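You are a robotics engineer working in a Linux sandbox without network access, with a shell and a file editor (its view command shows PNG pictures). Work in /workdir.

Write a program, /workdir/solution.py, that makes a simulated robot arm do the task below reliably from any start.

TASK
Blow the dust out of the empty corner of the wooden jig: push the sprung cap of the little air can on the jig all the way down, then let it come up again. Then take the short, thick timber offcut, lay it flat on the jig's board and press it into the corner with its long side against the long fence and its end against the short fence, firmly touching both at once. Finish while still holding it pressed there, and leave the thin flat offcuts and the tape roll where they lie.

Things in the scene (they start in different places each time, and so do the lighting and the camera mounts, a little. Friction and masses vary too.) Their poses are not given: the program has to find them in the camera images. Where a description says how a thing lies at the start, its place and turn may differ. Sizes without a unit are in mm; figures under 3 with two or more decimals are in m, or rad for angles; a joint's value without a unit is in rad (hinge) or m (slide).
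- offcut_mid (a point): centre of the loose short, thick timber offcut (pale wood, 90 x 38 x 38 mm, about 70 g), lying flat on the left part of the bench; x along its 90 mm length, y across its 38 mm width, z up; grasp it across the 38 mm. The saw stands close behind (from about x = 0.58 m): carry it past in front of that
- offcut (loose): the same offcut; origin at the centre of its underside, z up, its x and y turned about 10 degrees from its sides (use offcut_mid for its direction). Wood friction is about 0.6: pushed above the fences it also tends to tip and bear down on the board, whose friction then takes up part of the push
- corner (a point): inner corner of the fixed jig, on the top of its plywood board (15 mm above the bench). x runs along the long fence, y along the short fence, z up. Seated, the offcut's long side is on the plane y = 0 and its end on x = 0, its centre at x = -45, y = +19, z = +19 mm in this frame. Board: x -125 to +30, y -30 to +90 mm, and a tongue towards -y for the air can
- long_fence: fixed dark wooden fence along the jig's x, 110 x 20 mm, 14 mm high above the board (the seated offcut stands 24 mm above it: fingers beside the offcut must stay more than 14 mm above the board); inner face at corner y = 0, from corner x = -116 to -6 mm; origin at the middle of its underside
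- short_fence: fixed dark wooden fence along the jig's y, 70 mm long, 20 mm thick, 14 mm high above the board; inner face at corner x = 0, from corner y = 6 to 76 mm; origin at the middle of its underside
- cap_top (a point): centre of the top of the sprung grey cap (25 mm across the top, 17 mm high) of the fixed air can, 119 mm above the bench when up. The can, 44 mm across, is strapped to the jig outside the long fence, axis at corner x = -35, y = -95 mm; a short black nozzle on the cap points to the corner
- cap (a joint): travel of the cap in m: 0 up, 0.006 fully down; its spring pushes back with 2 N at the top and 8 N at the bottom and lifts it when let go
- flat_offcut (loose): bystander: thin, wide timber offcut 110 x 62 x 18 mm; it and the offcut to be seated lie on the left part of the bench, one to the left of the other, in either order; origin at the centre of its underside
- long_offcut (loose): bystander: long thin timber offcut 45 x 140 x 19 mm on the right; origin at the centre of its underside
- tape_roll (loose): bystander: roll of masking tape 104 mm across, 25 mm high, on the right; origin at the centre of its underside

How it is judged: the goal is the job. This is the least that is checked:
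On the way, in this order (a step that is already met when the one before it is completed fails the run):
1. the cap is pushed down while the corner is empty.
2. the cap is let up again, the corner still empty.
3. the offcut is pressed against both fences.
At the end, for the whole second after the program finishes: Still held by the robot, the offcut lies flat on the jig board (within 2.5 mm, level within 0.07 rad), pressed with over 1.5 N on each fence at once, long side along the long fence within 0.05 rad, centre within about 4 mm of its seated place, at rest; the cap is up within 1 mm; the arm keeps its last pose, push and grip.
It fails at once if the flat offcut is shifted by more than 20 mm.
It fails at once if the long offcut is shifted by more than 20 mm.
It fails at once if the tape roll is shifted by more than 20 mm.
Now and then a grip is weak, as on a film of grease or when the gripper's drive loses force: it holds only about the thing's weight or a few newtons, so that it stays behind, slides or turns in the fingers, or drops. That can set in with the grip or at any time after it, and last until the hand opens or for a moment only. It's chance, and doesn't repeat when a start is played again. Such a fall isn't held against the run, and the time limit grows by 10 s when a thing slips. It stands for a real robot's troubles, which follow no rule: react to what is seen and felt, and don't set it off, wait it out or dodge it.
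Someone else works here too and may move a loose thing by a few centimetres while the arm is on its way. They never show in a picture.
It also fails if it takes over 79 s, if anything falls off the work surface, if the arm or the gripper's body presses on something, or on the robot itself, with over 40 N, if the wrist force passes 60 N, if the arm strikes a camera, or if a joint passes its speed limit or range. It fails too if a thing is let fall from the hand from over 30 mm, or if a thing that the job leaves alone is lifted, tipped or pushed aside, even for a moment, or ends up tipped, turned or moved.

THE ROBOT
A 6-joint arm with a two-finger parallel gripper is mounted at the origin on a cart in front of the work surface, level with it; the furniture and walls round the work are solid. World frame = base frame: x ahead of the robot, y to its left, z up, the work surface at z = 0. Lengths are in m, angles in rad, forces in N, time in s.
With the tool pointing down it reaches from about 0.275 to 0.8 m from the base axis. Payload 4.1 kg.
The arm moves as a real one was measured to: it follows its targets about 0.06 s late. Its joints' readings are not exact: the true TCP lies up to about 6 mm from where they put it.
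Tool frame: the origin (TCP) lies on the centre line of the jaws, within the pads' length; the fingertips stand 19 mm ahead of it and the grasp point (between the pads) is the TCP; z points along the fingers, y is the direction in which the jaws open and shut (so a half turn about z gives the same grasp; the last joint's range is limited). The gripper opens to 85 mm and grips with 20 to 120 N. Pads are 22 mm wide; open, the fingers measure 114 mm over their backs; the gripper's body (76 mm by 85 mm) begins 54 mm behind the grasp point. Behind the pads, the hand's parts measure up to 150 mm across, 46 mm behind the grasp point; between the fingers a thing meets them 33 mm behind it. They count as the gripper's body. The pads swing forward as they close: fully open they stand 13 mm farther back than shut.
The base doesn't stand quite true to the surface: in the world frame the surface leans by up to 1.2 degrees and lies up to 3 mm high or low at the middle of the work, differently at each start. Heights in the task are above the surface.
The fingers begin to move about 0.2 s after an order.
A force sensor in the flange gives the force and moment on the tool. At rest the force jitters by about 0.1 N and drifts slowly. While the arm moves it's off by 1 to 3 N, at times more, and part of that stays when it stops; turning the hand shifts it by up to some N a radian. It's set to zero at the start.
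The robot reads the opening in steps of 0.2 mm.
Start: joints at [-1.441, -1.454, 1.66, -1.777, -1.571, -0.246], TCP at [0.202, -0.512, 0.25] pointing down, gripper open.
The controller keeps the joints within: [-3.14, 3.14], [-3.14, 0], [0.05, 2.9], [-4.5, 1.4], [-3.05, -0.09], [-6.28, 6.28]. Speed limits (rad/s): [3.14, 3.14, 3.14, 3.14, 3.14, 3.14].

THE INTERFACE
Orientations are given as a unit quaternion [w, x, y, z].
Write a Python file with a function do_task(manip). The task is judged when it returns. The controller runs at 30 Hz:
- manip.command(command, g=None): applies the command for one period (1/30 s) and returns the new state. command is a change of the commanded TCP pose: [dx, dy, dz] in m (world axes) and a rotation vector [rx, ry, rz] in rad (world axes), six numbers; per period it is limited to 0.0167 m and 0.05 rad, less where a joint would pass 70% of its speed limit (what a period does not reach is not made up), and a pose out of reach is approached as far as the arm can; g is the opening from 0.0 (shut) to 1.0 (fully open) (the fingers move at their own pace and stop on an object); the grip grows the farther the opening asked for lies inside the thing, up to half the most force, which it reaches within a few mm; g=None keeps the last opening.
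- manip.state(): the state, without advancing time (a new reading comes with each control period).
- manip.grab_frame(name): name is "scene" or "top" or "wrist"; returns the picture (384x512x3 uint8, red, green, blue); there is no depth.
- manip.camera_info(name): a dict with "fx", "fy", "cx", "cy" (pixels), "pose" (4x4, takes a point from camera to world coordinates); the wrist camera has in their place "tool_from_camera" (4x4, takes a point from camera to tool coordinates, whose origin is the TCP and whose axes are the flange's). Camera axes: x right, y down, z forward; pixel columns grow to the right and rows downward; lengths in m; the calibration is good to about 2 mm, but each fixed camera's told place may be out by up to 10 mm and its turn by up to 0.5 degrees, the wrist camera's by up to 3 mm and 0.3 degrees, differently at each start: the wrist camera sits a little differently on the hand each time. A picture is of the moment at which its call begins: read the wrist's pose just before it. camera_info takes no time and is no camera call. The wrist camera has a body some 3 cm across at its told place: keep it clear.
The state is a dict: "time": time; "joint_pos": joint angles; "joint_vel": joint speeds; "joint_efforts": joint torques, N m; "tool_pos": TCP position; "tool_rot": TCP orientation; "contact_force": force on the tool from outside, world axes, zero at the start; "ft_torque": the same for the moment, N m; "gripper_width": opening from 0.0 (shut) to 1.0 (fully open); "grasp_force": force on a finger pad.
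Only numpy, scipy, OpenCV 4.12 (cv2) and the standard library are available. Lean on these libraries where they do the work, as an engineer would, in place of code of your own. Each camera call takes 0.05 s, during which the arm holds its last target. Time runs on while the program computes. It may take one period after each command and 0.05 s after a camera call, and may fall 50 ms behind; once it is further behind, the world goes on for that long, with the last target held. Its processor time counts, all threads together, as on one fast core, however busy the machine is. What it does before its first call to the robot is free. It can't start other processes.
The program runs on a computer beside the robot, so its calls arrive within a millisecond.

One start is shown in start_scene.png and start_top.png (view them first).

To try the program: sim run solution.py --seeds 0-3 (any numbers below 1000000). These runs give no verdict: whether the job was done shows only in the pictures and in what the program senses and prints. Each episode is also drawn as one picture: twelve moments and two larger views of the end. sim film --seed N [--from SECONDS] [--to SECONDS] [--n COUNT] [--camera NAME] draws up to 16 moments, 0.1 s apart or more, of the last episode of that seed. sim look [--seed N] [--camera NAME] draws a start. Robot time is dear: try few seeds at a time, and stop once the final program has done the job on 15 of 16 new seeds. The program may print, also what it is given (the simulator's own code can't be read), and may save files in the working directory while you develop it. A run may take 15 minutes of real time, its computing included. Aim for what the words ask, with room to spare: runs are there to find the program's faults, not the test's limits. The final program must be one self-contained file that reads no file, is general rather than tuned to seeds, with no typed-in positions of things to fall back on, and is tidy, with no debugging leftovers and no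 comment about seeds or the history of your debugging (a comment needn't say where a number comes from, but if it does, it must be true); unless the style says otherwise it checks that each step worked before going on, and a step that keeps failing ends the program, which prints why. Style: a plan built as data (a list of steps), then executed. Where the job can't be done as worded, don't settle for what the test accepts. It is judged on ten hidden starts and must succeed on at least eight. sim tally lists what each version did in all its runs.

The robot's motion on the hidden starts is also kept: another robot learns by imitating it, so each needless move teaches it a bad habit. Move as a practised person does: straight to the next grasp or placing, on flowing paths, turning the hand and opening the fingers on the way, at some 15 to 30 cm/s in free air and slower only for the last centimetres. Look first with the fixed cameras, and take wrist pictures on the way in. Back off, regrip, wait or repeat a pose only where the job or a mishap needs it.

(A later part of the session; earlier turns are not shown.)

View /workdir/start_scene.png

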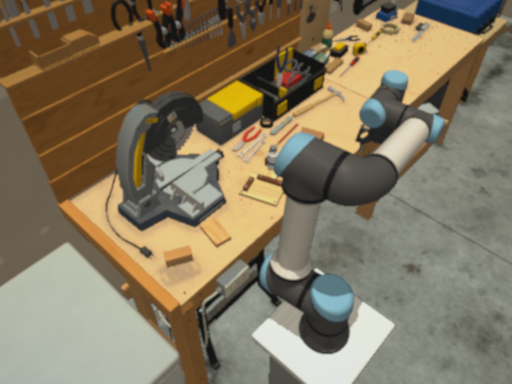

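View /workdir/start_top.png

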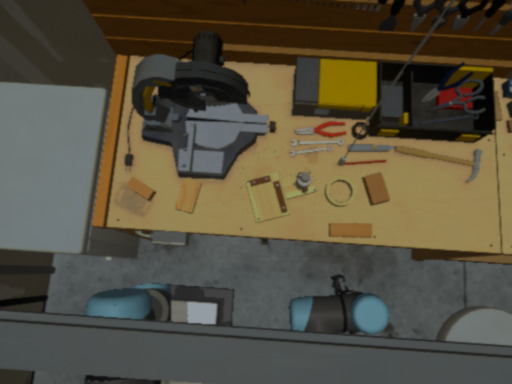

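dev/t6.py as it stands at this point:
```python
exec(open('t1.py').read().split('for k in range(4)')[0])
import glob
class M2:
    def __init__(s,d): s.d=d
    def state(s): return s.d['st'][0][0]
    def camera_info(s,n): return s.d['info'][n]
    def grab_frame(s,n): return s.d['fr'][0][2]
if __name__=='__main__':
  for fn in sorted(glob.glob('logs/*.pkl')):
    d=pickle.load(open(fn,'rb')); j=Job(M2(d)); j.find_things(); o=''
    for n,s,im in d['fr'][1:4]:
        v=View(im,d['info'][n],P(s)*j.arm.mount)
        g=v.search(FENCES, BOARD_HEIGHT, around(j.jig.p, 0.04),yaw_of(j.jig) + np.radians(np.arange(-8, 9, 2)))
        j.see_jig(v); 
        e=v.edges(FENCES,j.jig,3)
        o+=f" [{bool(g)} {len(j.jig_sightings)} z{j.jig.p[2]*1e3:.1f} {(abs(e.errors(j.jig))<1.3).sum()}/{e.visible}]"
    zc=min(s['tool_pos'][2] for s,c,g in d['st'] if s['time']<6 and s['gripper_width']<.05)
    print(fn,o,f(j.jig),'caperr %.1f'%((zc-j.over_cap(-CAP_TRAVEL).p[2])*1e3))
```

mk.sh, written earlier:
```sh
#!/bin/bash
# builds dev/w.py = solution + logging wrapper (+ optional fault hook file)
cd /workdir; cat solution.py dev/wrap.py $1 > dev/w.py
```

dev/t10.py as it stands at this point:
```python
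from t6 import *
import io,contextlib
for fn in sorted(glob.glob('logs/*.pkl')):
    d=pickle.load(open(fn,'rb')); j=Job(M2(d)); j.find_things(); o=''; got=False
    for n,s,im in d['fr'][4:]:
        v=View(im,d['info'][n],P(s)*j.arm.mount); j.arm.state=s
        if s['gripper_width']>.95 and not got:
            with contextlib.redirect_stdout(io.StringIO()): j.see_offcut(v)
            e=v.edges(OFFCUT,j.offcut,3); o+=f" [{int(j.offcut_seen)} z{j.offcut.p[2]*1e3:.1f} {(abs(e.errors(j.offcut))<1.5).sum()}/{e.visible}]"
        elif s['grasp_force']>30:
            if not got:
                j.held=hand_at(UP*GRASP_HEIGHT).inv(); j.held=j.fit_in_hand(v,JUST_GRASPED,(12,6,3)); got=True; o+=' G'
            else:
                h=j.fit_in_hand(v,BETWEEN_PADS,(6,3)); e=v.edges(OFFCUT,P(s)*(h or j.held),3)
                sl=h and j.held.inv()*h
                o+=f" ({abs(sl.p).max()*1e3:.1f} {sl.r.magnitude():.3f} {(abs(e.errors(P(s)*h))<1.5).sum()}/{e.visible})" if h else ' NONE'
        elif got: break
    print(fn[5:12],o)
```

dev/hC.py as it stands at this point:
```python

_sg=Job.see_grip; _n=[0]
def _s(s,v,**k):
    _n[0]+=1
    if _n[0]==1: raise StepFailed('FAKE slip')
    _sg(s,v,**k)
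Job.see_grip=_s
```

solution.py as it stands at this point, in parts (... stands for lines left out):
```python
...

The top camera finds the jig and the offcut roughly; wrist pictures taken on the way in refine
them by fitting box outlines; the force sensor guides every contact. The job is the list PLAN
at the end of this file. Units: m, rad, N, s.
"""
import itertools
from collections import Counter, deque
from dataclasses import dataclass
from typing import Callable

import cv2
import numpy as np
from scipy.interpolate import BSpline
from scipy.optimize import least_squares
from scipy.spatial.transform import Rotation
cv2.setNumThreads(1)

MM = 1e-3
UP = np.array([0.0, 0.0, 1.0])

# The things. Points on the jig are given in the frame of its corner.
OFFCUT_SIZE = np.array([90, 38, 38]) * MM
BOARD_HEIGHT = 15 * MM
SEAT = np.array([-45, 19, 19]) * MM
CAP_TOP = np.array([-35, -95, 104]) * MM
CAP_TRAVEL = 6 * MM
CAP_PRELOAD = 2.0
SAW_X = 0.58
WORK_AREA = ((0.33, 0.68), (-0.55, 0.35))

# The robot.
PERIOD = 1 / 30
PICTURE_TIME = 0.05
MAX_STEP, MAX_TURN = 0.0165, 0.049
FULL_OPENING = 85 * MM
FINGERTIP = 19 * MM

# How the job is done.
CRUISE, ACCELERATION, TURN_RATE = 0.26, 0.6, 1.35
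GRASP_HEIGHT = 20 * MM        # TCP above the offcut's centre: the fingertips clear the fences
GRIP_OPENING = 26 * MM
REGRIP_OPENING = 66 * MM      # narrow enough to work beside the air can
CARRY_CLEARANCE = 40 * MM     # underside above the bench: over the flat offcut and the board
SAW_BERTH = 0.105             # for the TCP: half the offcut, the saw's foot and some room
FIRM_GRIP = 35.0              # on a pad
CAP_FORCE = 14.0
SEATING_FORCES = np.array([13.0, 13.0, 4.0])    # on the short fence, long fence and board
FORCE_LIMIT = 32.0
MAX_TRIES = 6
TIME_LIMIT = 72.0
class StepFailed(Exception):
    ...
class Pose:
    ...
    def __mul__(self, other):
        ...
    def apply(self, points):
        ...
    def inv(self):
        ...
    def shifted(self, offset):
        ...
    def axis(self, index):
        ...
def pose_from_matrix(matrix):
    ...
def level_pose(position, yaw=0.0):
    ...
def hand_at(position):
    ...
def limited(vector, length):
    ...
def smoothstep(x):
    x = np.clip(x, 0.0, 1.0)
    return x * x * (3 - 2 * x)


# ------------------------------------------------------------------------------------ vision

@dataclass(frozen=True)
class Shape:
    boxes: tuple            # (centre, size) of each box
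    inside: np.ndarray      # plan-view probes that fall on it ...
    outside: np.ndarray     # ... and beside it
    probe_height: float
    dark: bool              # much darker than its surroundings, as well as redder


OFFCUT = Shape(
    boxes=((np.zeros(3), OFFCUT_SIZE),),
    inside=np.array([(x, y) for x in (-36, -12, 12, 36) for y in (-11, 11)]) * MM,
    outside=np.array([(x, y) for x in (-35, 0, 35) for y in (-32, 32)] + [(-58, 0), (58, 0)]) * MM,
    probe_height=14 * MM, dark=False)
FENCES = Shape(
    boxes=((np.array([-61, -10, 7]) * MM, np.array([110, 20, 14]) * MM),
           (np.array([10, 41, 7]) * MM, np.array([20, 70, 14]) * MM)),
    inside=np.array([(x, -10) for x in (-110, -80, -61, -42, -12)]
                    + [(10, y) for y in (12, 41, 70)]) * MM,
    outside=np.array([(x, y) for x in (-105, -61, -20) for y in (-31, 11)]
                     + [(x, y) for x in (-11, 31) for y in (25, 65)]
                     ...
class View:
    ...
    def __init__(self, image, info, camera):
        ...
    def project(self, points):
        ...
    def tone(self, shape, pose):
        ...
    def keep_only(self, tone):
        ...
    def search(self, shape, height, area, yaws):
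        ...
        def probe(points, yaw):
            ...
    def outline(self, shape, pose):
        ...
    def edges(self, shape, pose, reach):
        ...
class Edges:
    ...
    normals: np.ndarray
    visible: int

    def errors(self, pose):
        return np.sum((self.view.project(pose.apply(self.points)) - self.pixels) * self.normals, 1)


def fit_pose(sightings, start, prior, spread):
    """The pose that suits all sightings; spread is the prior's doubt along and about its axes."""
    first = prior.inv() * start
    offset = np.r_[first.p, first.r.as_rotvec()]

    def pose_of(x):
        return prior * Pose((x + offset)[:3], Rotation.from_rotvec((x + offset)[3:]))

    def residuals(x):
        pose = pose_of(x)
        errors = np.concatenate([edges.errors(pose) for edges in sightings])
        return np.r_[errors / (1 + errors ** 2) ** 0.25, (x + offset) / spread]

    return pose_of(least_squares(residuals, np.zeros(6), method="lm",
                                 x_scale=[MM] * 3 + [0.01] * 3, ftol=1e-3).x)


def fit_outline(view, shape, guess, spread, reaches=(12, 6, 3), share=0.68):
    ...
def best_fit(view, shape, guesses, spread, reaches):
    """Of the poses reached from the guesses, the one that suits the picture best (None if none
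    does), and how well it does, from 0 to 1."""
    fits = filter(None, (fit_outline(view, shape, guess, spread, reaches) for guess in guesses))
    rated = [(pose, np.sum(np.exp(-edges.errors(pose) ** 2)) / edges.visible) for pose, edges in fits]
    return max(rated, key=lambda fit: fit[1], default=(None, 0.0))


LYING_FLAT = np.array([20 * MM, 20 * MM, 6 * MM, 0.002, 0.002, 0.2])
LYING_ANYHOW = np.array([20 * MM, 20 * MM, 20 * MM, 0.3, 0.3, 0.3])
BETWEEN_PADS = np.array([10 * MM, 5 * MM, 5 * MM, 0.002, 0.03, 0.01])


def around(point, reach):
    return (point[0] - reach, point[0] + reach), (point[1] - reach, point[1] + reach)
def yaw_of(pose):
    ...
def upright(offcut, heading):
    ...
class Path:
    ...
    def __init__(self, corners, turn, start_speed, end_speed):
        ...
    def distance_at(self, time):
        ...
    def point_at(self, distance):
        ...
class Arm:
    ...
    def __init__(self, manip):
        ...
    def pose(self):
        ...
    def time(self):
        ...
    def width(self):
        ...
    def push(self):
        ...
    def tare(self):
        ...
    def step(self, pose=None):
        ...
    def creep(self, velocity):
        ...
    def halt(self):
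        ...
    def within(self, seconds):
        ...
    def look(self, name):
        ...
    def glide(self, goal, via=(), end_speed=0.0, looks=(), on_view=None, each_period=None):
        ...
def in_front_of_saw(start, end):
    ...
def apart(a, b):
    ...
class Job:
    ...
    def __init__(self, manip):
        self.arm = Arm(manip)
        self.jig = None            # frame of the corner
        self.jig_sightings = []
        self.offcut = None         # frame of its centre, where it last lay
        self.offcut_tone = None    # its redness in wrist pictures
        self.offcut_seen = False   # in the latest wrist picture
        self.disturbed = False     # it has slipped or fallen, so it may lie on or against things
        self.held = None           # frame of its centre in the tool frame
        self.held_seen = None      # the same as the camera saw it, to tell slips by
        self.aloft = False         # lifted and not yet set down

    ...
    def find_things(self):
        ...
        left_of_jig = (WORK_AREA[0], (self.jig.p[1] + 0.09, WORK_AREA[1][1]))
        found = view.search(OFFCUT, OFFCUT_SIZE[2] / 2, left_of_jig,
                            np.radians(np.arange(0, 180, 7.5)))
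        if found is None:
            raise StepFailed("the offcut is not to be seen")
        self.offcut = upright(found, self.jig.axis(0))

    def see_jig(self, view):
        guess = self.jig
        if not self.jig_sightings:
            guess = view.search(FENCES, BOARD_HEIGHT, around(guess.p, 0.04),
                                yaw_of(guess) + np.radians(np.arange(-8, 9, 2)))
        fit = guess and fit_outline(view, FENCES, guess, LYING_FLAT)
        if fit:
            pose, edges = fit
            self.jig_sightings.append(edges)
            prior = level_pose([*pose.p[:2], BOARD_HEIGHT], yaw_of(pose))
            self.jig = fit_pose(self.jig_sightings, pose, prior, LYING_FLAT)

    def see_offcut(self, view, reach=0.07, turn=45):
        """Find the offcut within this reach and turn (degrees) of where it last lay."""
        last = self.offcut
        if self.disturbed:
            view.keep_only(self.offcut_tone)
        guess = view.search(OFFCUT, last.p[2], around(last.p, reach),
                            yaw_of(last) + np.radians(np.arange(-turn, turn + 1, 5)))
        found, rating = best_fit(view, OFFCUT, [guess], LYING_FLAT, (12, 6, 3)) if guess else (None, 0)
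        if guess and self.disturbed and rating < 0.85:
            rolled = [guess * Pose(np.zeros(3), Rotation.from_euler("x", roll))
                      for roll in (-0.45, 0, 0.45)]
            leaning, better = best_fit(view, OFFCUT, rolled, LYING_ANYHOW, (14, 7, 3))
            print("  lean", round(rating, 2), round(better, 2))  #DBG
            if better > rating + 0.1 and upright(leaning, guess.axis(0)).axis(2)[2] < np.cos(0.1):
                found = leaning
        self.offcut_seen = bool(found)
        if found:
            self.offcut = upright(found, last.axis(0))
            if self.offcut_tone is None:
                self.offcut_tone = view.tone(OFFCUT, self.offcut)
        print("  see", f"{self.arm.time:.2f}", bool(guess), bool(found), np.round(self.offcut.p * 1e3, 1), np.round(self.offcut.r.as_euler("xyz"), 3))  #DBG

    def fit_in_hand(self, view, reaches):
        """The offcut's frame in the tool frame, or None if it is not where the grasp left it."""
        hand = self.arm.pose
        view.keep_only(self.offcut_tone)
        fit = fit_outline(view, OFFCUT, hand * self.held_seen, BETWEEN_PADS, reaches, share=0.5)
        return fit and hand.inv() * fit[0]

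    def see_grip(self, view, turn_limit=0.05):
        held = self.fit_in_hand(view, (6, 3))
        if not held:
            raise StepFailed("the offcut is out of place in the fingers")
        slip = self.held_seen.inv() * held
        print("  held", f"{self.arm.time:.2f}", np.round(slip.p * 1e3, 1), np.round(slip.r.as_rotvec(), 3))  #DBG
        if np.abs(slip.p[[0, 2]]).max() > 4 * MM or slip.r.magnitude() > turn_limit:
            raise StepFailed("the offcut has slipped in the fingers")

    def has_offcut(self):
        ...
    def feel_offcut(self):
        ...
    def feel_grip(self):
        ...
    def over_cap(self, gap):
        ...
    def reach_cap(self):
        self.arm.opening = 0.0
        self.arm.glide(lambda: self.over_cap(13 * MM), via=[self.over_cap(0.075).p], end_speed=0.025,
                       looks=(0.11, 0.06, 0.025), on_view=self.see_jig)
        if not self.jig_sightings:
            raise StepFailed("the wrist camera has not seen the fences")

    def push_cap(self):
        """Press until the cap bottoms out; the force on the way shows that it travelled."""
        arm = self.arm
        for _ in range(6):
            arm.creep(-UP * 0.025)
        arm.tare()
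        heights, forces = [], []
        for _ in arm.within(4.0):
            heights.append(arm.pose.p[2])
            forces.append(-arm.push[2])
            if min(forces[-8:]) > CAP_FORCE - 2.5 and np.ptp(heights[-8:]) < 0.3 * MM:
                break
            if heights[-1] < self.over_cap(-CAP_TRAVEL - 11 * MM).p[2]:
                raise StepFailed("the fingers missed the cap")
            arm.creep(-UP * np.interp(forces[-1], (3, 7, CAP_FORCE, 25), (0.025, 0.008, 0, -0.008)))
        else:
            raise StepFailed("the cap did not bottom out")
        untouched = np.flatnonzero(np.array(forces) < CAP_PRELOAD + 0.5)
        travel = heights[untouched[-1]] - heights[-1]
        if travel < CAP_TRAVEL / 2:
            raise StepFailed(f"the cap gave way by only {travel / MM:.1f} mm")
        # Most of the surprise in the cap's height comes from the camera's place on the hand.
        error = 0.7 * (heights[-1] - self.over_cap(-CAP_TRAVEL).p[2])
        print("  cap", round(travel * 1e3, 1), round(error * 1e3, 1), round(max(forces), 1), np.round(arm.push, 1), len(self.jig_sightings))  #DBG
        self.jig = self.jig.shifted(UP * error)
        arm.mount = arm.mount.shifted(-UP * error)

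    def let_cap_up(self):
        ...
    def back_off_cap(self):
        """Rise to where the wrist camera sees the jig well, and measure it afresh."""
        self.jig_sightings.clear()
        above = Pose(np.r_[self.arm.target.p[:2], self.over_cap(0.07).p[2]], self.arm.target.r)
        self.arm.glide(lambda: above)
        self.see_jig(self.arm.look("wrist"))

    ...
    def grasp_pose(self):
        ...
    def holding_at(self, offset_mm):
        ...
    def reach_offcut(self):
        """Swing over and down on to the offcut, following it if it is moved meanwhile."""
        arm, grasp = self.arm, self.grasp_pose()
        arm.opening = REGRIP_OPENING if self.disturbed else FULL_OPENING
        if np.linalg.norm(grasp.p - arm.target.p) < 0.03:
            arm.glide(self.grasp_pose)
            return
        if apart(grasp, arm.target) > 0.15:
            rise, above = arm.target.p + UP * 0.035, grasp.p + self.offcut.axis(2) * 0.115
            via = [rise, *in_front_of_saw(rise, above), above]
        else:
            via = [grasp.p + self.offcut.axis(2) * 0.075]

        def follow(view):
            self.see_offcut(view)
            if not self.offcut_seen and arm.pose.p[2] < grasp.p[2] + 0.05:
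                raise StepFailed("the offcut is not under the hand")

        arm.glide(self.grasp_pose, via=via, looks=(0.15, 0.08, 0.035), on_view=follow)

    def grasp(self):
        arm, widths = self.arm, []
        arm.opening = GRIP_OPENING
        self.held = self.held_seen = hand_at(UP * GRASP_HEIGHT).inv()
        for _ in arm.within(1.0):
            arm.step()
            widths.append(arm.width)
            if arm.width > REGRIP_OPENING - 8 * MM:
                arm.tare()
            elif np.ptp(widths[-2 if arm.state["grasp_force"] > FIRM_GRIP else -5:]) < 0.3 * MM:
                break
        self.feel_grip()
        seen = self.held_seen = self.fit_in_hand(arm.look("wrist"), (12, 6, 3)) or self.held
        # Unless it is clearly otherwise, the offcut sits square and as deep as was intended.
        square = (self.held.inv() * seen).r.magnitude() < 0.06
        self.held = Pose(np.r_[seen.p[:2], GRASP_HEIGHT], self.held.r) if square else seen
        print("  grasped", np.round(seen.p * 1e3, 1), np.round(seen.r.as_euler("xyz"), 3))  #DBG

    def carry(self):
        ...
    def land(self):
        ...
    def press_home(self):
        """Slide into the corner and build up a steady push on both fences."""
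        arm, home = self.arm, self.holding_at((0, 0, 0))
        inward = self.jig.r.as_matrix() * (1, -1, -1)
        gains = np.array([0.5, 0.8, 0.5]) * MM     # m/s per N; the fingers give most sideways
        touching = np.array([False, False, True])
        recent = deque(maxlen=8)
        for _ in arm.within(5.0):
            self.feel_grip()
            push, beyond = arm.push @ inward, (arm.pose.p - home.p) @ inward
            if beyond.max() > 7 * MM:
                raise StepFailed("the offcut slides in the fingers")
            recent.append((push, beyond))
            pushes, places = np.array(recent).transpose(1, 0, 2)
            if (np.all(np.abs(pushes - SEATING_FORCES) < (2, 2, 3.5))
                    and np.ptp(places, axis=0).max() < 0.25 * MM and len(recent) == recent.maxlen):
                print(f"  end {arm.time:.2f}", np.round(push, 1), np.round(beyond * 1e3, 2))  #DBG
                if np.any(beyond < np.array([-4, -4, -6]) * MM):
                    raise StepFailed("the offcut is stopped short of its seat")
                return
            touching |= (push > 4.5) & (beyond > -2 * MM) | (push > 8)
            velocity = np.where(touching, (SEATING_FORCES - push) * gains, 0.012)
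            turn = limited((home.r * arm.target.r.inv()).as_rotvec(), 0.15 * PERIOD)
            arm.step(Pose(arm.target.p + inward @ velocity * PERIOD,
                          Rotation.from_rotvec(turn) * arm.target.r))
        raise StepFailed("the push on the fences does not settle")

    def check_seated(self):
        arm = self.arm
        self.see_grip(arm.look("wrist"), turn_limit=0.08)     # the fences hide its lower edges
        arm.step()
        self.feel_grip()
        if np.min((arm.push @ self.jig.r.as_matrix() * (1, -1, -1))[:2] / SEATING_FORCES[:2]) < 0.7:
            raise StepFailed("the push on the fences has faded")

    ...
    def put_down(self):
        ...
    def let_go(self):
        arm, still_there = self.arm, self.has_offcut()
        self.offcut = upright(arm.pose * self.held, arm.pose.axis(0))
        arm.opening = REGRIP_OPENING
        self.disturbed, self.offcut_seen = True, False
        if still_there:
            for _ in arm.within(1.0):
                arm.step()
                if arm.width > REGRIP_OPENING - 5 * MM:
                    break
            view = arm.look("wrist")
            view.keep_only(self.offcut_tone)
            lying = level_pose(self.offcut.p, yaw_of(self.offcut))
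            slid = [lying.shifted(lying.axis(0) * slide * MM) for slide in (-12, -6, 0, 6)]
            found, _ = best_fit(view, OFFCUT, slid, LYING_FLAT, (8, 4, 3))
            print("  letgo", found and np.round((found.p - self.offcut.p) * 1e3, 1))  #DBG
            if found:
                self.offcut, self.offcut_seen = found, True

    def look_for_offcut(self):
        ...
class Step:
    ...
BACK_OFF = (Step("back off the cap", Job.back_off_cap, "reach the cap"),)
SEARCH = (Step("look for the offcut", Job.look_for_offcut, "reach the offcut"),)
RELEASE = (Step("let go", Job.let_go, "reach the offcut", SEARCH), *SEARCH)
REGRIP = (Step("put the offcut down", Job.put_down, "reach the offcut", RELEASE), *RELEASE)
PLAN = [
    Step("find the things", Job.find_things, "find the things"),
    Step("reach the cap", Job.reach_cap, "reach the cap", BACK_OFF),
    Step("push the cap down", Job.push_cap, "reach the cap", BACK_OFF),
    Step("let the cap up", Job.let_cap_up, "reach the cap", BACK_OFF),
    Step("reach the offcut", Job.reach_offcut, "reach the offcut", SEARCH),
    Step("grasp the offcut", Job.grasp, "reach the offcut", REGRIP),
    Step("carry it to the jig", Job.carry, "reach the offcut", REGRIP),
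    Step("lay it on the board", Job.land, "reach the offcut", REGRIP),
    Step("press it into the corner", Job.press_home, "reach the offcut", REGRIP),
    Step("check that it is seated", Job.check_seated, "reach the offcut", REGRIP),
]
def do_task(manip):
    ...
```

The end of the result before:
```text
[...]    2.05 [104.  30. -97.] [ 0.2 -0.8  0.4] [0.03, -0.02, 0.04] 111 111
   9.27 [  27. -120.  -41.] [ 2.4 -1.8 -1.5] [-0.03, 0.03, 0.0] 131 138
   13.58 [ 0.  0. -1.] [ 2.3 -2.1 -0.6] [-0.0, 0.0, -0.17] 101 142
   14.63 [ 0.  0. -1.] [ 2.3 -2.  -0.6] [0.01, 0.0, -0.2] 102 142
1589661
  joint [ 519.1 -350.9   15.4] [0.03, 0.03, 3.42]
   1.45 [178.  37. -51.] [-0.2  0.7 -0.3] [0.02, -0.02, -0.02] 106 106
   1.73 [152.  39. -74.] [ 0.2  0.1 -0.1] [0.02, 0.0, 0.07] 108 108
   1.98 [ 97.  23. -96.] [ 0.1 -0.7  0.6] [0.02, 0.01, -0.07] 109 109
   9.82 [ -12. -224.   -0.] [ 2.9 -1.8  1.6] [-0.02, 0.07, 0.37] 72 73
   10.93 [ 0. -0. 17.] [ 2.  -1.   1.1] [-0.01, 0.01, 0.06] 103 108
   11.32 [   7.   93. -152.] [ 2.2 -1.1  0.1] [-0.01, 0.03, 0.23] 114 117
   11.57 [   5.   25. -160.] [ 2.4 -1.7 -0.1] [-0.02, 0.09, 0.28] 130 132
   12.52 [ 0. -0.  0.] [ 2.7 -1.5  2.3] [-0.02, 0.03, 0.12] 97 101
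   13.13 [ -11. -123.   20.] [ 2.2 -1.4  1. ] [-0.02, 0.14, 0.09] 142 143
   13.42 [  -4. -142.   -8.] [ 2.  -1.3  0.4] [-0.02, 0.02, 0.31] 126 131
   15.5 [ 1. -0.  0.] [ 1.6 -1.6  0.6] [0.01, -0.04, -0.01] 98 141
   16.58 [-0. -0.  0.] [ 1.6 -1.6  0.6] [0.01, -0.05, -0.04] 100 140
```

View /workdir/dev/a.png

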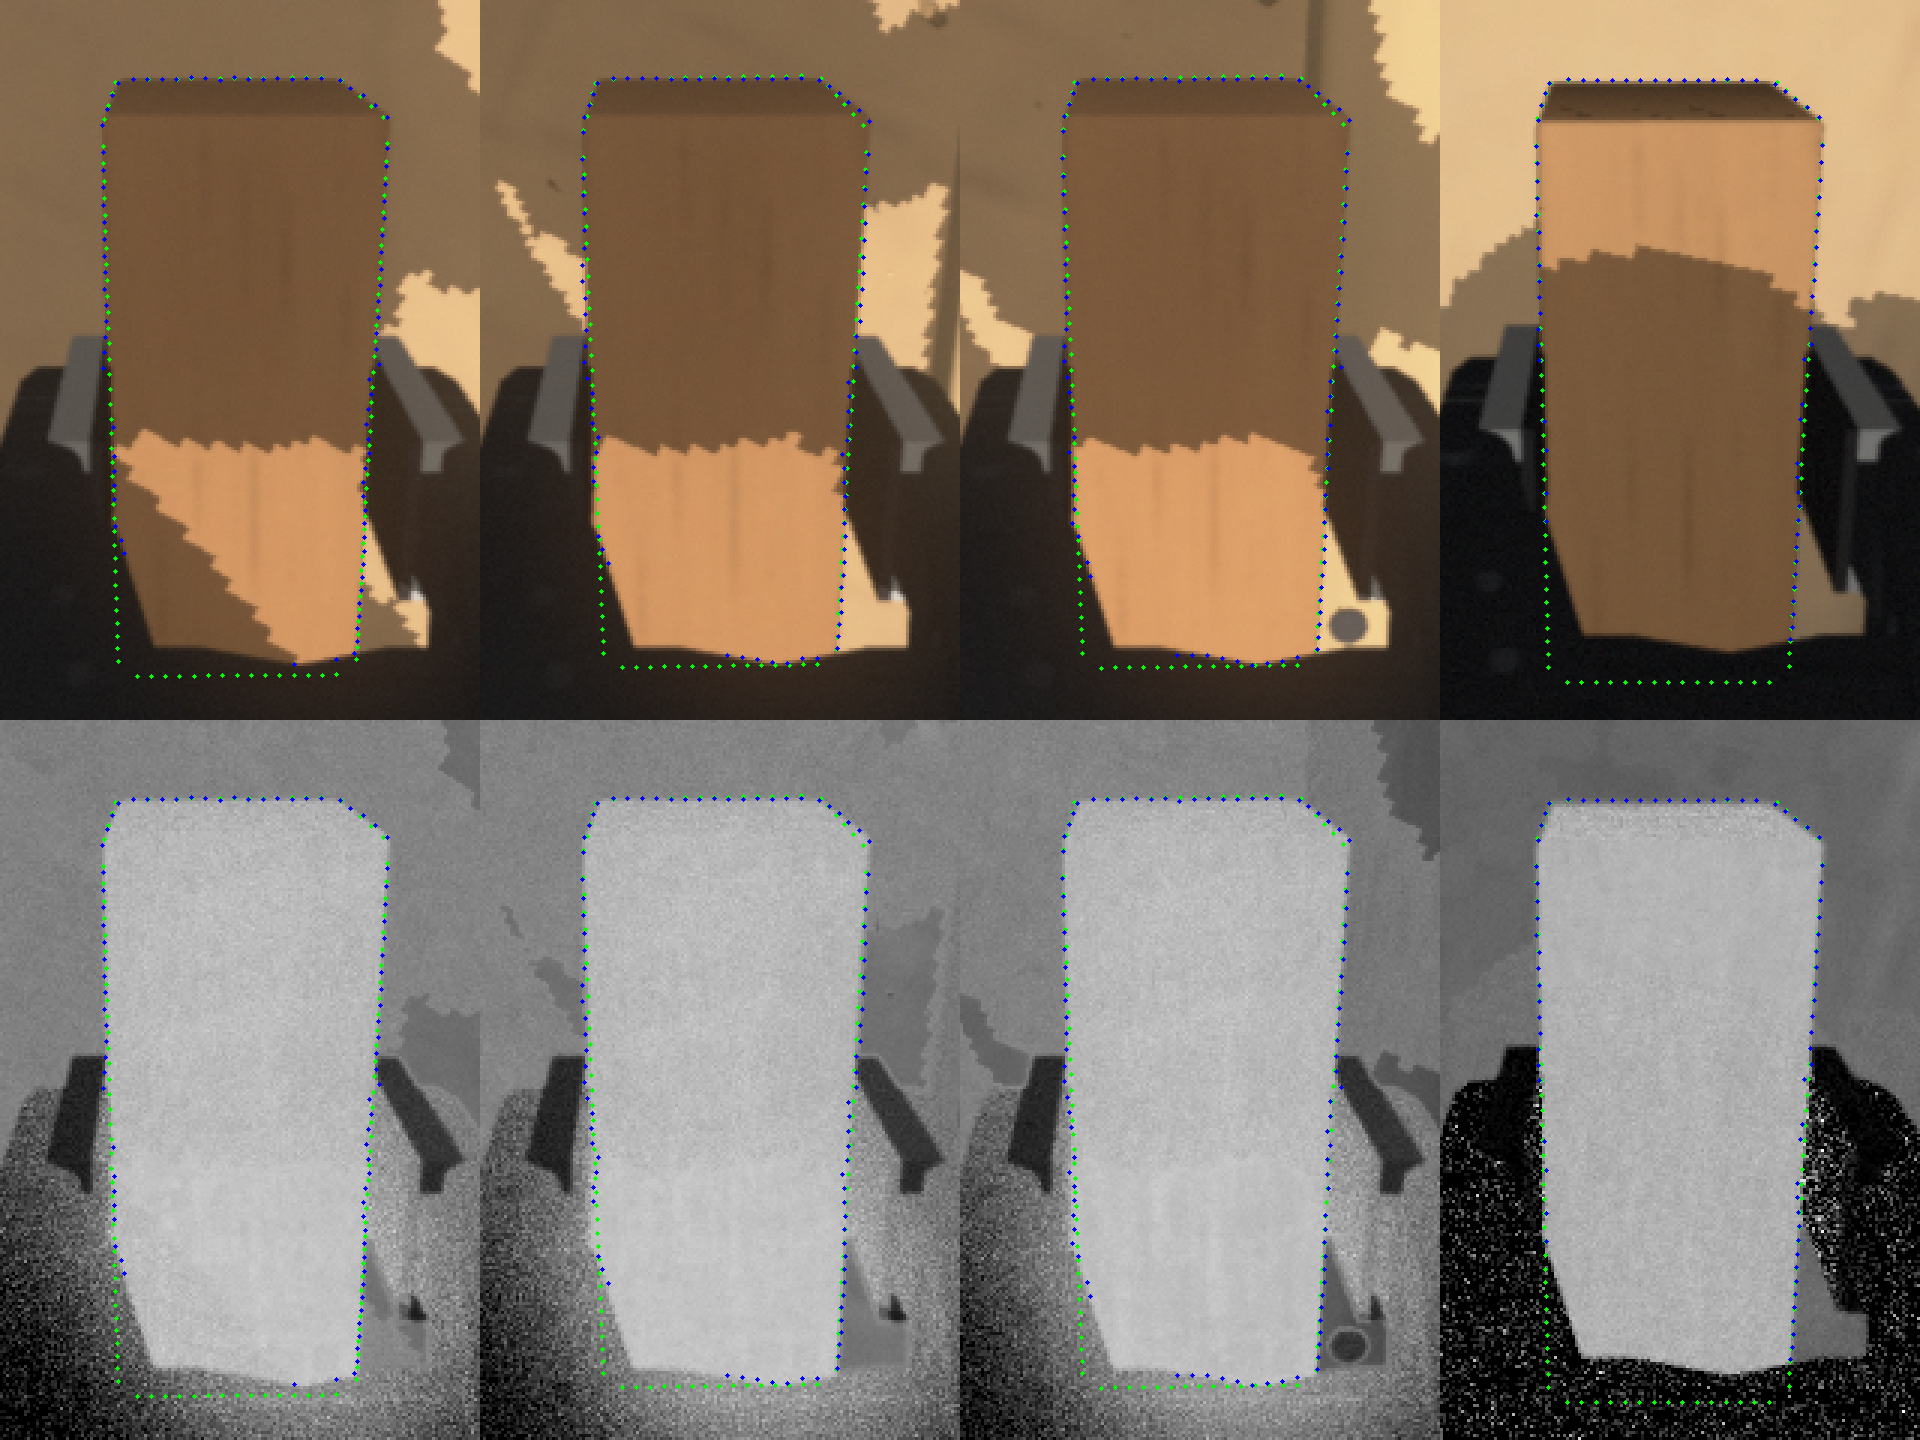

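```bash
cd /workdir; python3 - <<'E'
s=open('solution.py').read()
def rep(a,b):
    global s
    assert a in s,a
    s=s.replace(a,b)
# single-picture jig fit
a=s.index("    def see_jig(self"); b=s.index("    def see_offcut")
s=s[:a]+'''    def see_jig(self, view):
        guess = level_pose(self.jig.p, yaw_of(self.jig))
        if not self.jig_seen:
            guess = view.search(FENCES, BOARD_HEIGHT, around(guess.p, 0.04),
                                yaw_of(guess) + np.radians(np.arange(-8, 9, 2)))
        found, _ = best_fit(view, FENCES, [guess], LYING_FLAT, (12, 6, 3))
        print("  jig", found and np.round(found.p * 1e3, 1), found and round(yaw_of(found), 3), round(_, 2))  #DBG
        if found:
            self.jig, self.jig_seen = found, True

'''+s[b:]
rep("        self.jig_sightings = []\n","        self.jig_seen = False      # by the wrist camera\n")
rep("if not self.jig_sightings:","if not self.jig_seen:")
rep("self.jig_sightings.clear()","self.jig_seen = False")
rep(", len(self.jig_sightings))",")")
rep("looks=(0.11, 0.06, 0.025)","looks=(0.08, 0.025)")
rep("        # Most of the surprise",'        self.see_jig(arm.look("wrist"))     # the hand is still, so the picture is sharp\n        # Most of the surprise')
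a=s.index("def fit_pose"); b=s.index("LYING_FLAT = np")
s=s[:a]+'''def fit_pose(edges, start, prior, spread):
    """The pose that suits the edges; spread is the doubt in the prior along and about its axes."""
    first = prior.inv() * start
    offset = np.r_[first.p, first.r.as_rotvec()]

    def pose_of(x):
        return prior * Pose((x + offset)[:3], Rotation.from_rotvec((x + offset)[3:]))

    def residuals(x):
        errors = edges.errors(pose_of(x))
        return np.r_[errors / (1 + errors ** 2) ** 0.25, (x + offset) / spread]

    return pose_of(least_squares(residuals, np.zeros(6), method="lm",
                                 x_scale=[MM] * 3 + [0.01] * 3, ftol=1e-3).x)


def best_fit(view, shape, guesses, spread, reaches, share=0.68):
    """Snap the shape's outline to the picture from each guess, looking less far each round.
    Returns the best pose of which at least the given share of the outline agrees with the
    picture (None if there is none), and a rating of it from 0 to 1."""
    best, best_rating = None, 0.0
    for guess in filter(None, guesses):
        pose = guess
        for reach in reaches:
            edges = view.edges(shape, pose, reach)
            if len(edges.points) < 20:
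                break
            pose = fit_pose(edges, pose, guess, spread)
        else:
            errors = np.abs(edges.errors(pose))
            rating = np.sum(np.exp(-errors ** 2)) / max(edges.visible, 20)
            if np.sum(errors < 1.5) >= max(20, share * edges.visible) and rating > best_rating:
                best, best_rating = pose, rating
    return best, best_rating


'''+s[b:]
rep(" if guess else (None, 0)","")
a=s.index("    def fit_in_hand"); b=s.index("    def see_grip")
s=s[:a]+'''    def close_up(self, view):
        """Prepare a wrist picture of the offcut between the fingers."""
        view.keep_only(self.offcut_tone)
        view.in_sight[HAND_ROW:] = False
        return view

    def fit_in_hand(self, view, reaches):
        """The offcut's frame in the tool frame, or None if it is not where the grasp left it."""
        hand = self.arm.pose
        found, _ = best_fit(self.close_up(view), OFFCUT, [hand * self.held_seen], BETWEEN_PADS,
                            reaches, share=0.5)
        return found and hand.inv() * found

'''+s[b:]
rep('''            view = arm.look("wrist")
            view.keep_only(self.offcut_tone)
''','''            view = self.close_up(arm.look("wrist"))
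''')
rep("FINGERTIP = 19 * MM\n","FINGERTIP = 19 * MM\nHAND_ROW = 295                # below this row of a wrist picture the hand hides what it holds\n")
a=s.index("        # Unless it is clearly"); b=s.index('        print("  grasped"')
s=s[:a]+'''        if (self.held.inv() * seen).r.magnitude() > 0.11:
            raise StepFailed("the offcut is askew in the fingers")
        # The pads square the offcut up more exactly than the camera can tell.
        self.held = Pose(np.r_[seen.p[:2], (seen.p[2] + GRASP_HEIGHT) / 2], self.held.r)
'''+s[b:]
rep("looks=(0.15, 0.08, 0.035)","looks=(0.15, 0.08, 0.03)")
rep("if beyond.max() > 7 * MM:","if np.any(beyond > np.array([7, 10, 7]) * MM):")
open('solution.py','w').write(s)
E
cd dev; cat > t10.py <<'E'
from t6 import *
import io,contextlib
for fn in sorted(glob.glob('logs/*.pkl')):
    d=pickle.load(open(fn,'rb')); j=Job(M2(d)); j.find_things(); o=''; got=False
    for n,s,im in d['fr'][3:]:
        v=View(im,d['info'][n],P(s)*j.arm.mount); j.arm.state=s
        if s['gripper_width']>.95 and not got:
            with contextlib.redirect_stdout(io.StringIO()): j.see_offcut(v)
            o+=f" {int(j.offcut_seen)}"
        elif s['grasp_force']>30:
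            if not got:
                j.held=j.held_seen=hand_at(UP*GRASP_HEIGHT).inv(); j.held_seen=j.fit_in_hand(v,(12,6,3)); got=True; o+=f' G z{j.held_seen.p[2]*1e3:.1f} {(j.held.inv()*j.held_seen).r.magnitude():.3f}'
            else:
                h=j.fit_in_hand(v,(6,3)); e=v.edges(OFFCUT,P(s)*(h or j.held),3)
                sl=h and j.held_seen.inv()*h
                o+=f" ({abs(sl.p).max()*1e3:.1f} {sl.r.magnitude():.3f} {(abs(e.errors(P(s)*h))<1.5).sum()}/{e.visible})" if h else ' NONE'
        elif got: break
    print(fn[5:12],o)
E
python3 t10.py
```

```text
1496738  1 1 1 G z18.9 0.013 (0.1 0.006 66/52) (1.2 0.029 57/51) (1.6 0.033 58/50)
1527006  1 1 1 G z21.8 0.007 (0.1 0.004 56/50) (0.3 0.003 53/49) (0.4 0.004 55/49) (1.1 0.028 55/49) (1.0 0.026 53/49)
1527232  1 1 1 G z21.3 0.007 (0.4 0.005 67/52) (0.1 0.001 62/52) (0.2 0.003 59/52) (1.4 0.038 52/49) (1.5 0.041 53/49)
1527753  1 1 1 G z20.4 0.001 (0.2 0.002 61/53) (0.4 0.005 65/54) (0.2 0.011 64/54) (1.1 0.007 48/52)
1535461  1 1 1 G z19.4 0.002 (0.1 0.003 55/50) (0.1 0.004 55/51) (0.2 0.006 56/52) (1.0 0.048 46/51) (0.9 0.044 49/50)
1535463  1 1 1 G z19.2 0.018 (0.1 0.004 52/50) (0.0 0.003 50/50) (0.2 0.003 54/51) (1.5 0.056 48/50) (1.5 0.050 44/50)
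1536823  1 1 1 G z22.7 0.001 (0.3 0.003 56/54) (0.4 0.014 59/54) (0.2 0.001 55/55) (0.4 0.011 56/53) (0.7 0.011 53/52)
1537820  1 1 1 G z22.4 0.011 (0.1 0.001 68/53) (0.0 0.000 69/53) (0.1 0.001 66/53) (0.9 0.039 54/49) (0.8 0.038 55/48)
1537861  1 1 1 G z25.8 0.017 (0.2 0.002 61/54) (0.2 0.003 64/55) (0.3 0.001 66/54) (1.1 0.040 50/51) (1.0 0.033 51/52)
1539858  1 1 1 G z22.1 0.003
1560534  1 1 1 G z20.2 0.016 (0.2 0.002 60/52) (0.1 0.002 65/51)
1562995  1 1 1 G z21.3 0.005 (0.2 0.005 58/53) (0.6 0.008 55/54)
1567443  1 1 1 G z22.5 0.011 (0.1 0.000 69/53)
1567509  1 1 1 G z19.9 0.019 (0.2 0.004 52/50)
1589022  1 1 1 G z22.1 0.018 (0.2 0.009 64/59) (0.5 0.006 63/62)
1589213  1 1 1 G z22.1 0.026 (0.2 0.010 59/49) (0.1 0.001 57/50)
1589661  1 1 1 G z21.3 0.018
1594963  1 1 1 G z18.3 0.006 (0.4 0.012 58/52)
```

```bash
cd /workdir; python3 - <<'E'
s=open('solution.py').read()
def rep(a,b):
    global s
    assert a in s,a
    s=s.replace(a,b)
rep("from dataclasses import dataclass","from dataclasses import dataclass, replace")
rep("FENCES = Shape(","OFFCUT_ABOVE_FENCES = replace(\n    OFFCUT, boxes=((UP * FENCE_HEIGHT / 2, OFFCUT_SIZE - UP * FENCE_HEIGHT),))\nFENCES = Shape(")
rep("BOARD_HEIGHT = 15 * MM\n","BOARD_HEIGHT = 15 * MM\nFENCE_HEIGHT = 14 * MM\n")
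rep("def fit_in_hand(self, view, reaches):","def fit_in_hand(self, view, reaches, shape=OFFCUT):")
rep("best_fit(self.close_up(view), OFFCUT,","best_fit(self.close_up(view), shape,")
rep("def see_grip(self, view, turn_limit=0.05):","def see_grip(self, view, shape=OFFCUT):")
rep("self.fit_in_hand(view, (6, 3))","self.fit_in_hand(view, (6, 3), shape)")
rep("> turn_limit","> 0.055")
rep("turn_limit=0.08)     # the fences hide its lower edges","OFFCUT_ABOVE_FENCES)")
open('solution.py','w').write(s)
E
cd dev; sed -i "s/h=j.fit_in_hand(v,(6,3))/h=j.fit_in_hand(v,(6,3),OFFCUT_ABOVE_FENCES if np.linalg.norm(s['contact_force'][:2])>10.5 and abs(s['joint_vel']).max()<.03 else OFFCUT)/" t10.py; python3 t10.py | head -9; cd ..; sed -i 's/def _s(s,v,\*\*k)/def _s(s,v,*k)/; s/_sg(s,v,\*\*k)/_sg(s,v,*k)/' dev/hC.py; dev/mk.sh; sim run dev/w.py --seeds 16-21 | grep -v " ok \|drawn\|follow"
```

```text
1496738  1 1 1 G z18.9 0.013 (0.1 0.006 66/52) (0.5 0.029 46/51) (0.5 0.032 44/51)
1527006  1 1 1 G z21.8 0.007 (0.1 0.004 56/50) (0.3 0.003 53/49) (0.4 0.004 55/49) (0.7 0.026 39/50) (0.6 0.021 40/50)
1527232  1 1 1 G z21.3 0.007 (0.4 0.005 67/52) (0.1 0.001 62/52) (0.2 0.003 59/52) (0.4 0.018 46/51) (0.4 0.017 45/51)
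1527753  1 1 1 G z20.4 0.001 (0.2 0.002 61/53) (0.4 0.005 65/54) (0.2 0.011 64/54) (1.3 0.054 41/52)
1535461  1 1 1 G z19.4 0.002 (0.1 0.003 55/50) (0.1 0.004 55/51) (0.2 0.006 56/52) (0.2 0.006 40/50) (0.6 0.006 38/50)
1535463  1 1 1 G z19.2 0.018 (0.1 0.004 52/50) (0.0 0.003 50/50) (0.2 0.003 54/51) (0.1 0.005 38/50) (0.3 0.003 36/50)
1536823  1 1 1 G z22.7 0.001 (0.3 0.003 56/54) (0.4 0.014 59/54) (0.2 0.001 55/55) (1.5 0.053 40/53) (1.1 0.050 38/54)
1537820  1 1 1 G z22.4 0.011 (0.1 0.001 68/53) (0.0 0.000 69/53) (0.1 0.001 66/53) (0.9 0.010 49/51) (0.8 0.009 49/51)
1537861  1 1 1 G z25.8 0.017 (0.2 0.002 61/54) (0.2 0.003 64/55) (0.3 0.001 66/54) (0.5 0.013 40/52) (0.5 0.019 45/53)
seed 16: ran (14.02 s)
  peaks (forces smoothed over 0.04 s; joint_speed as a share of its limit): {'wrist_N': 19.83, 'joint_speed': 0.31}; upsets: ['offcut was moved 20 mm at 5.4 s']
  printed:
      jig [ 560.1 -301.8   17.5] 0.108 0.9
      jig [ 560.3 -303.    18.8] 0.104 0.85
      jig [ 560.6 -302.7   17.9] 0.104 0.84
      cap 6.5 1.3 13.8 [  5.2  -4.3 -13.8]
      see 5.97 True True [453.4  44.5  21.8] [-0.    -0.     0.457]
      see 6.35 True True [453.3  44.   20.6] [-0.     0.     0.463]
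      see 6.63 True True [454.1  44.   21.5] [0.    0.    0.463]
      grasped [ 0.8 -0.2 20.7] [3.141 0.006 0.004]
      held 8.13 [0.1 0.  0. ] [-0.     0.001 -0.   ]
      held 9.12 [ 0.  -0.1 -0.3] [-0.    -0.001  0.001]
      held 9.57 [0.1 0.1 0.2] [-0.     0.002 -0.004]
      end 11.58 [11.8 12.2  6. ] [ 1.57  1.28 -1.38]
      held 11.58 [ 1.1  0.1 -0.9] [ 0.    -0.054  0.004]
    11.7 s: the offcut is held pressed into the corner
    after 1s: dF [ 0.1 -0.1  0.2]
    /workdir/dev/logs/1610155.pkl
seed 17: ran (13.92 s)
  peaks (forces smoothed over 0.04 s; joint_speed as a share of its limit): {'wrist_N': 23.39, 'joint_speed': 0.3}
  printed:
      jig [ 560.1 -287.5   16.6] 0.118 0.8
      jig [ 559.9 -287.9   16.6] 0.12 0.8
      jig [ 560.2 -288.5   17.5] 0.12 0.74
      cap 5.7 -1.6 13.7 [  5.1  -4.9 -13.7]
      see 6.00 True True [468.7  24.5  23. ] [ 0.001 -0.     0.215]
      see 6.38 True True [469.3  24.   23.8] [ 0.    -0.     0.213]
      see 6.67 True True [469.6  24.   24. ] [ 0.    -0.     0.213]
      grasped [ 0.3 -0.1 20.8] [-3.141  0.018  0.   ]
      held 8.17 [0.  0.  0.1] [0.    0.001 0.   ]
      held 8.95 [ 0. -0.  0.] [ 0.    -0.001  0.002]
      held 9.40 [0.2 0.  0.4] [ 0.    -0.006 -0.   ]
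      end 11.48 [12.4 12.4  5.6] [1.1  1.25 0.25]
      held 11.48 [ 0.3  0.  -0.6] [ 0.    -0.011  0.001]
    11.6 s: the offcut is held pressed into the corner
    after 1s: dF [ 0.  -0.   0.3]
    /workdir/dev/logs/1609907.pkl
seed 18: ran (13.42 s)
  peaks (forces smoothed over 0.04 s; joint_speed as a share of its limit): {'wrist_N': 18.47, 'joint_speed': 0.28}; upsets: ['offcut was moved 35 mm at 5.1 s']
  printed:
      jig [ 566.  -271.2   17.8] -0.035 0.82
      jig [ 565.8 -272.4   18.3] -0.036 0.8
      jig [ 565.4 -273.2   19.6] -0.036 0.73
      cap 6.1 -1.1 13.8 [  4.5  -4.5 -13.6]
      see 5.47 True True [483.6  29.3  20.3] [ 0.001 -0.     0.301]
      see 5.88 True True [485.   27.7  20.2] [-0.    -0.     0.297]
      see 6.17 True True [485.5  26.9  20.8] [ 0.    -0.     0.297]
      grasped [ 0.2  0.9 19.9] [-3.142e+00  2.700e-02 -1.000e-03]
      held 7.67 [ 0.1 -0.   0. ] [ 0.    -0.004 -0.   ]
      held 8.45 [-0. -0. -0.] [-0.    -0.009 -0.001]
      held 8.87 [-0.1 -0.1 -0.3] [-0.    -0.005  0.001]
      end 10.98 [11.9 12.1  5.4] [0.56 0.99 1.3 ]
      held 10.98 [ 0.8 -0.1 -0.6] [ 0.    -0.038  0.   ]
    11.1 s: the offcut is held pressed into the corner
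    after 1s: dF [-0.  0. -0.]
    /workdir/dev/logs/1610131.pkl
seed 19: ran (13.22 s)
  peaks (forces smoothed over 0.04 s; joint_speed as a share of its limit): {'wrist_N': 18.88, 'joint_speed': 0.28}
  printed:
      jig [ 609.4 -267.9    9.7] -0.044 0.49
      jig [ 608.4 -270.8   12.4] -0.046 0.76
      jig [ 607.  -272.2   15.3] -0.046 0.68
      cap 5.9 0.3 14.0 [  5.   -5.5 -14. ]
      see 5.30 True True [457.6 -75.1  17. ] [ 0.001 -0.    -0.091]
      see 5.75 True True [458.9 -77.7  17.5] [ 0.    -0.    -0.083]
      see 6.03 True True [459.1 -78.6  18.3] [ 0.    -0.    -0.083]
      grasped [ 0.2 -1.  19.4] [3.142 0.024 0.005]
      held 7.53 [0.  0.  0.1] [-0.     0.001 -0.   ]
      held 8.12 [-0. -0. -0.] [ 0.    -0.005  0.001]
      held 8.60 [ 0.   0.  -0.1] [ 0.    -0.002  0.   ]
      end 10.78 [12.3 12.5  5.3] [0.43 1.57 0.89]
      held 10.78 [ 0.3  0.1 -1. ] [-0.    -0.015  0.003]
    10.9 s: the offcut is held pressed into the corner
    after 1s: dF [-0.3  0.2 -0.2]
    /workdir/dev/logs/1610061.pkl
seed 20: ran (16.58 s)
  peaks (forces smoothed over 0.04 s; joint_speed as a share of its limit): {'wrist_N': 21.32, 'joint_speed': 0.37}; upsets: ['offcut was moved 26 mm at 4.8 s']
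  printed:
      jig [ 573.9 -317.9   16. ] 0.207 0.81
      jig [ 573.8 -319.3   17.2] 0.207 0.86
      jig [ 573.9 -319.3   16.1] 0.208 0.83
      cap 6.0 2.5 13.6 [  4.4  -3.4 -13.6]
      see 5.50 True True [ 448.5 -121.5   20.2] [-0.     0.     0.971]
      see 5.98 True True [ 449.5 -122.    19.7] [-0.     0.     0.972]
      see 6.27 True True [ 450.2 -121.9   20.2] [-0.    -0.     0.973]
      grasped [ 0.4  0.6 20.8] [ 3.141e+00  7.000e-03 -1.000e-03]
      held 7.73 [ 0.  -0.  -0.2] [-0.    -0.002  0.   ]
      held 8.28 [-0.1 -0.1 -0.5] [-0.    -0.006  0.003]
      held 8.77 [ 0.  -0.2 -0.4] [-0.    -0.012  0.005]
      end 10.72 [12.1 12.   6.1] [ 1.75  1.97 -1.45]
      held 10.72 [ 1.2 -0.2 -1.2] [-0.    -0.06   0.006]
    10.7 s: could not check that it is seated: the offcut has slipped in the fingers
      letgo None
      lean 0.85 0.85
      see 12.12 True True [ 527.5 -310.7   39.7] [ 0.    -0.     0.208]
      see 12.20 True True [ 527.5 -310.8   39.6] [-0.    -0.     0.207]
      lean 0.81 0.83
      see 12.62 True True [ 528.  -310.8   39.8] [-0.    -0.     0.206]
      grasped [ 0.3  0.7 22.9] [ 3.142  0.061 -0.005]
      end 14.15 [12.3 12.3  5.7] [ 2.42  2.09 -1.29]
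      held 14.15 [ 1.7 -0.1 -0.9] [ 0.    -0.043  0.004]
    14.2 s: the offcut is held pressed into the corner
    after 1s: dF [0.  0.  0.2]
    /workdir/dev/logs/1613360.pkl
seed 21: ran (13.32 s)
  peaks (forces smoothed over 0.04 s; joint_speed as a share of its limit): {'wrist_N': 18.1, 'joint_speed': 0.52}
  printed:
      jig [ 539.3 -245.1   13.7] -0.036 0.78
      jig [ 539.5 -246.8   15. ] -0.04 0.81
      jig [ 539.6 -245.9   12.6] -0.036 0.86
      cap 5.7 4.2 15.0 [  6.2  -4.2 -14. ]
      see 5.40 True True [435.4  59.3  23.5] [-0.     0.    -1.219]
      see 5.78 True True [435.9  59.4  23.1] [-0.    -0.    -1.219]
      see 6.07 True True [436.4  59.3  23.3] [-0.    -0.    -1.219]
      grasped [ 0.1  0.5 20.9] [ 3.141e+00  1.400e-02 -3.000e-03]
      held 7.57 [-0.1 -0.   0.1] [-0.    -0.001 -0.   ]
      held 8.55 [0. 0. 0.] [-0.    -0.005 -0.001]
      held 9.03 [ 0.  -0.1 -0.4] [-0.    -0.01   0.002]
      end 10.88 [12.2 12.4  5. ] [ 2.52  2.   -4.36]
      held 10.88 [-0.3 -0.1 -1. ] [-0.     0.001  0.009]
    11.0 s: the offcut is held pressed into the corner
    after 1s: dF [ 0.1 -0.1  0.1]
    /workdir/dev/logs/1612834.pkl
6 run
```

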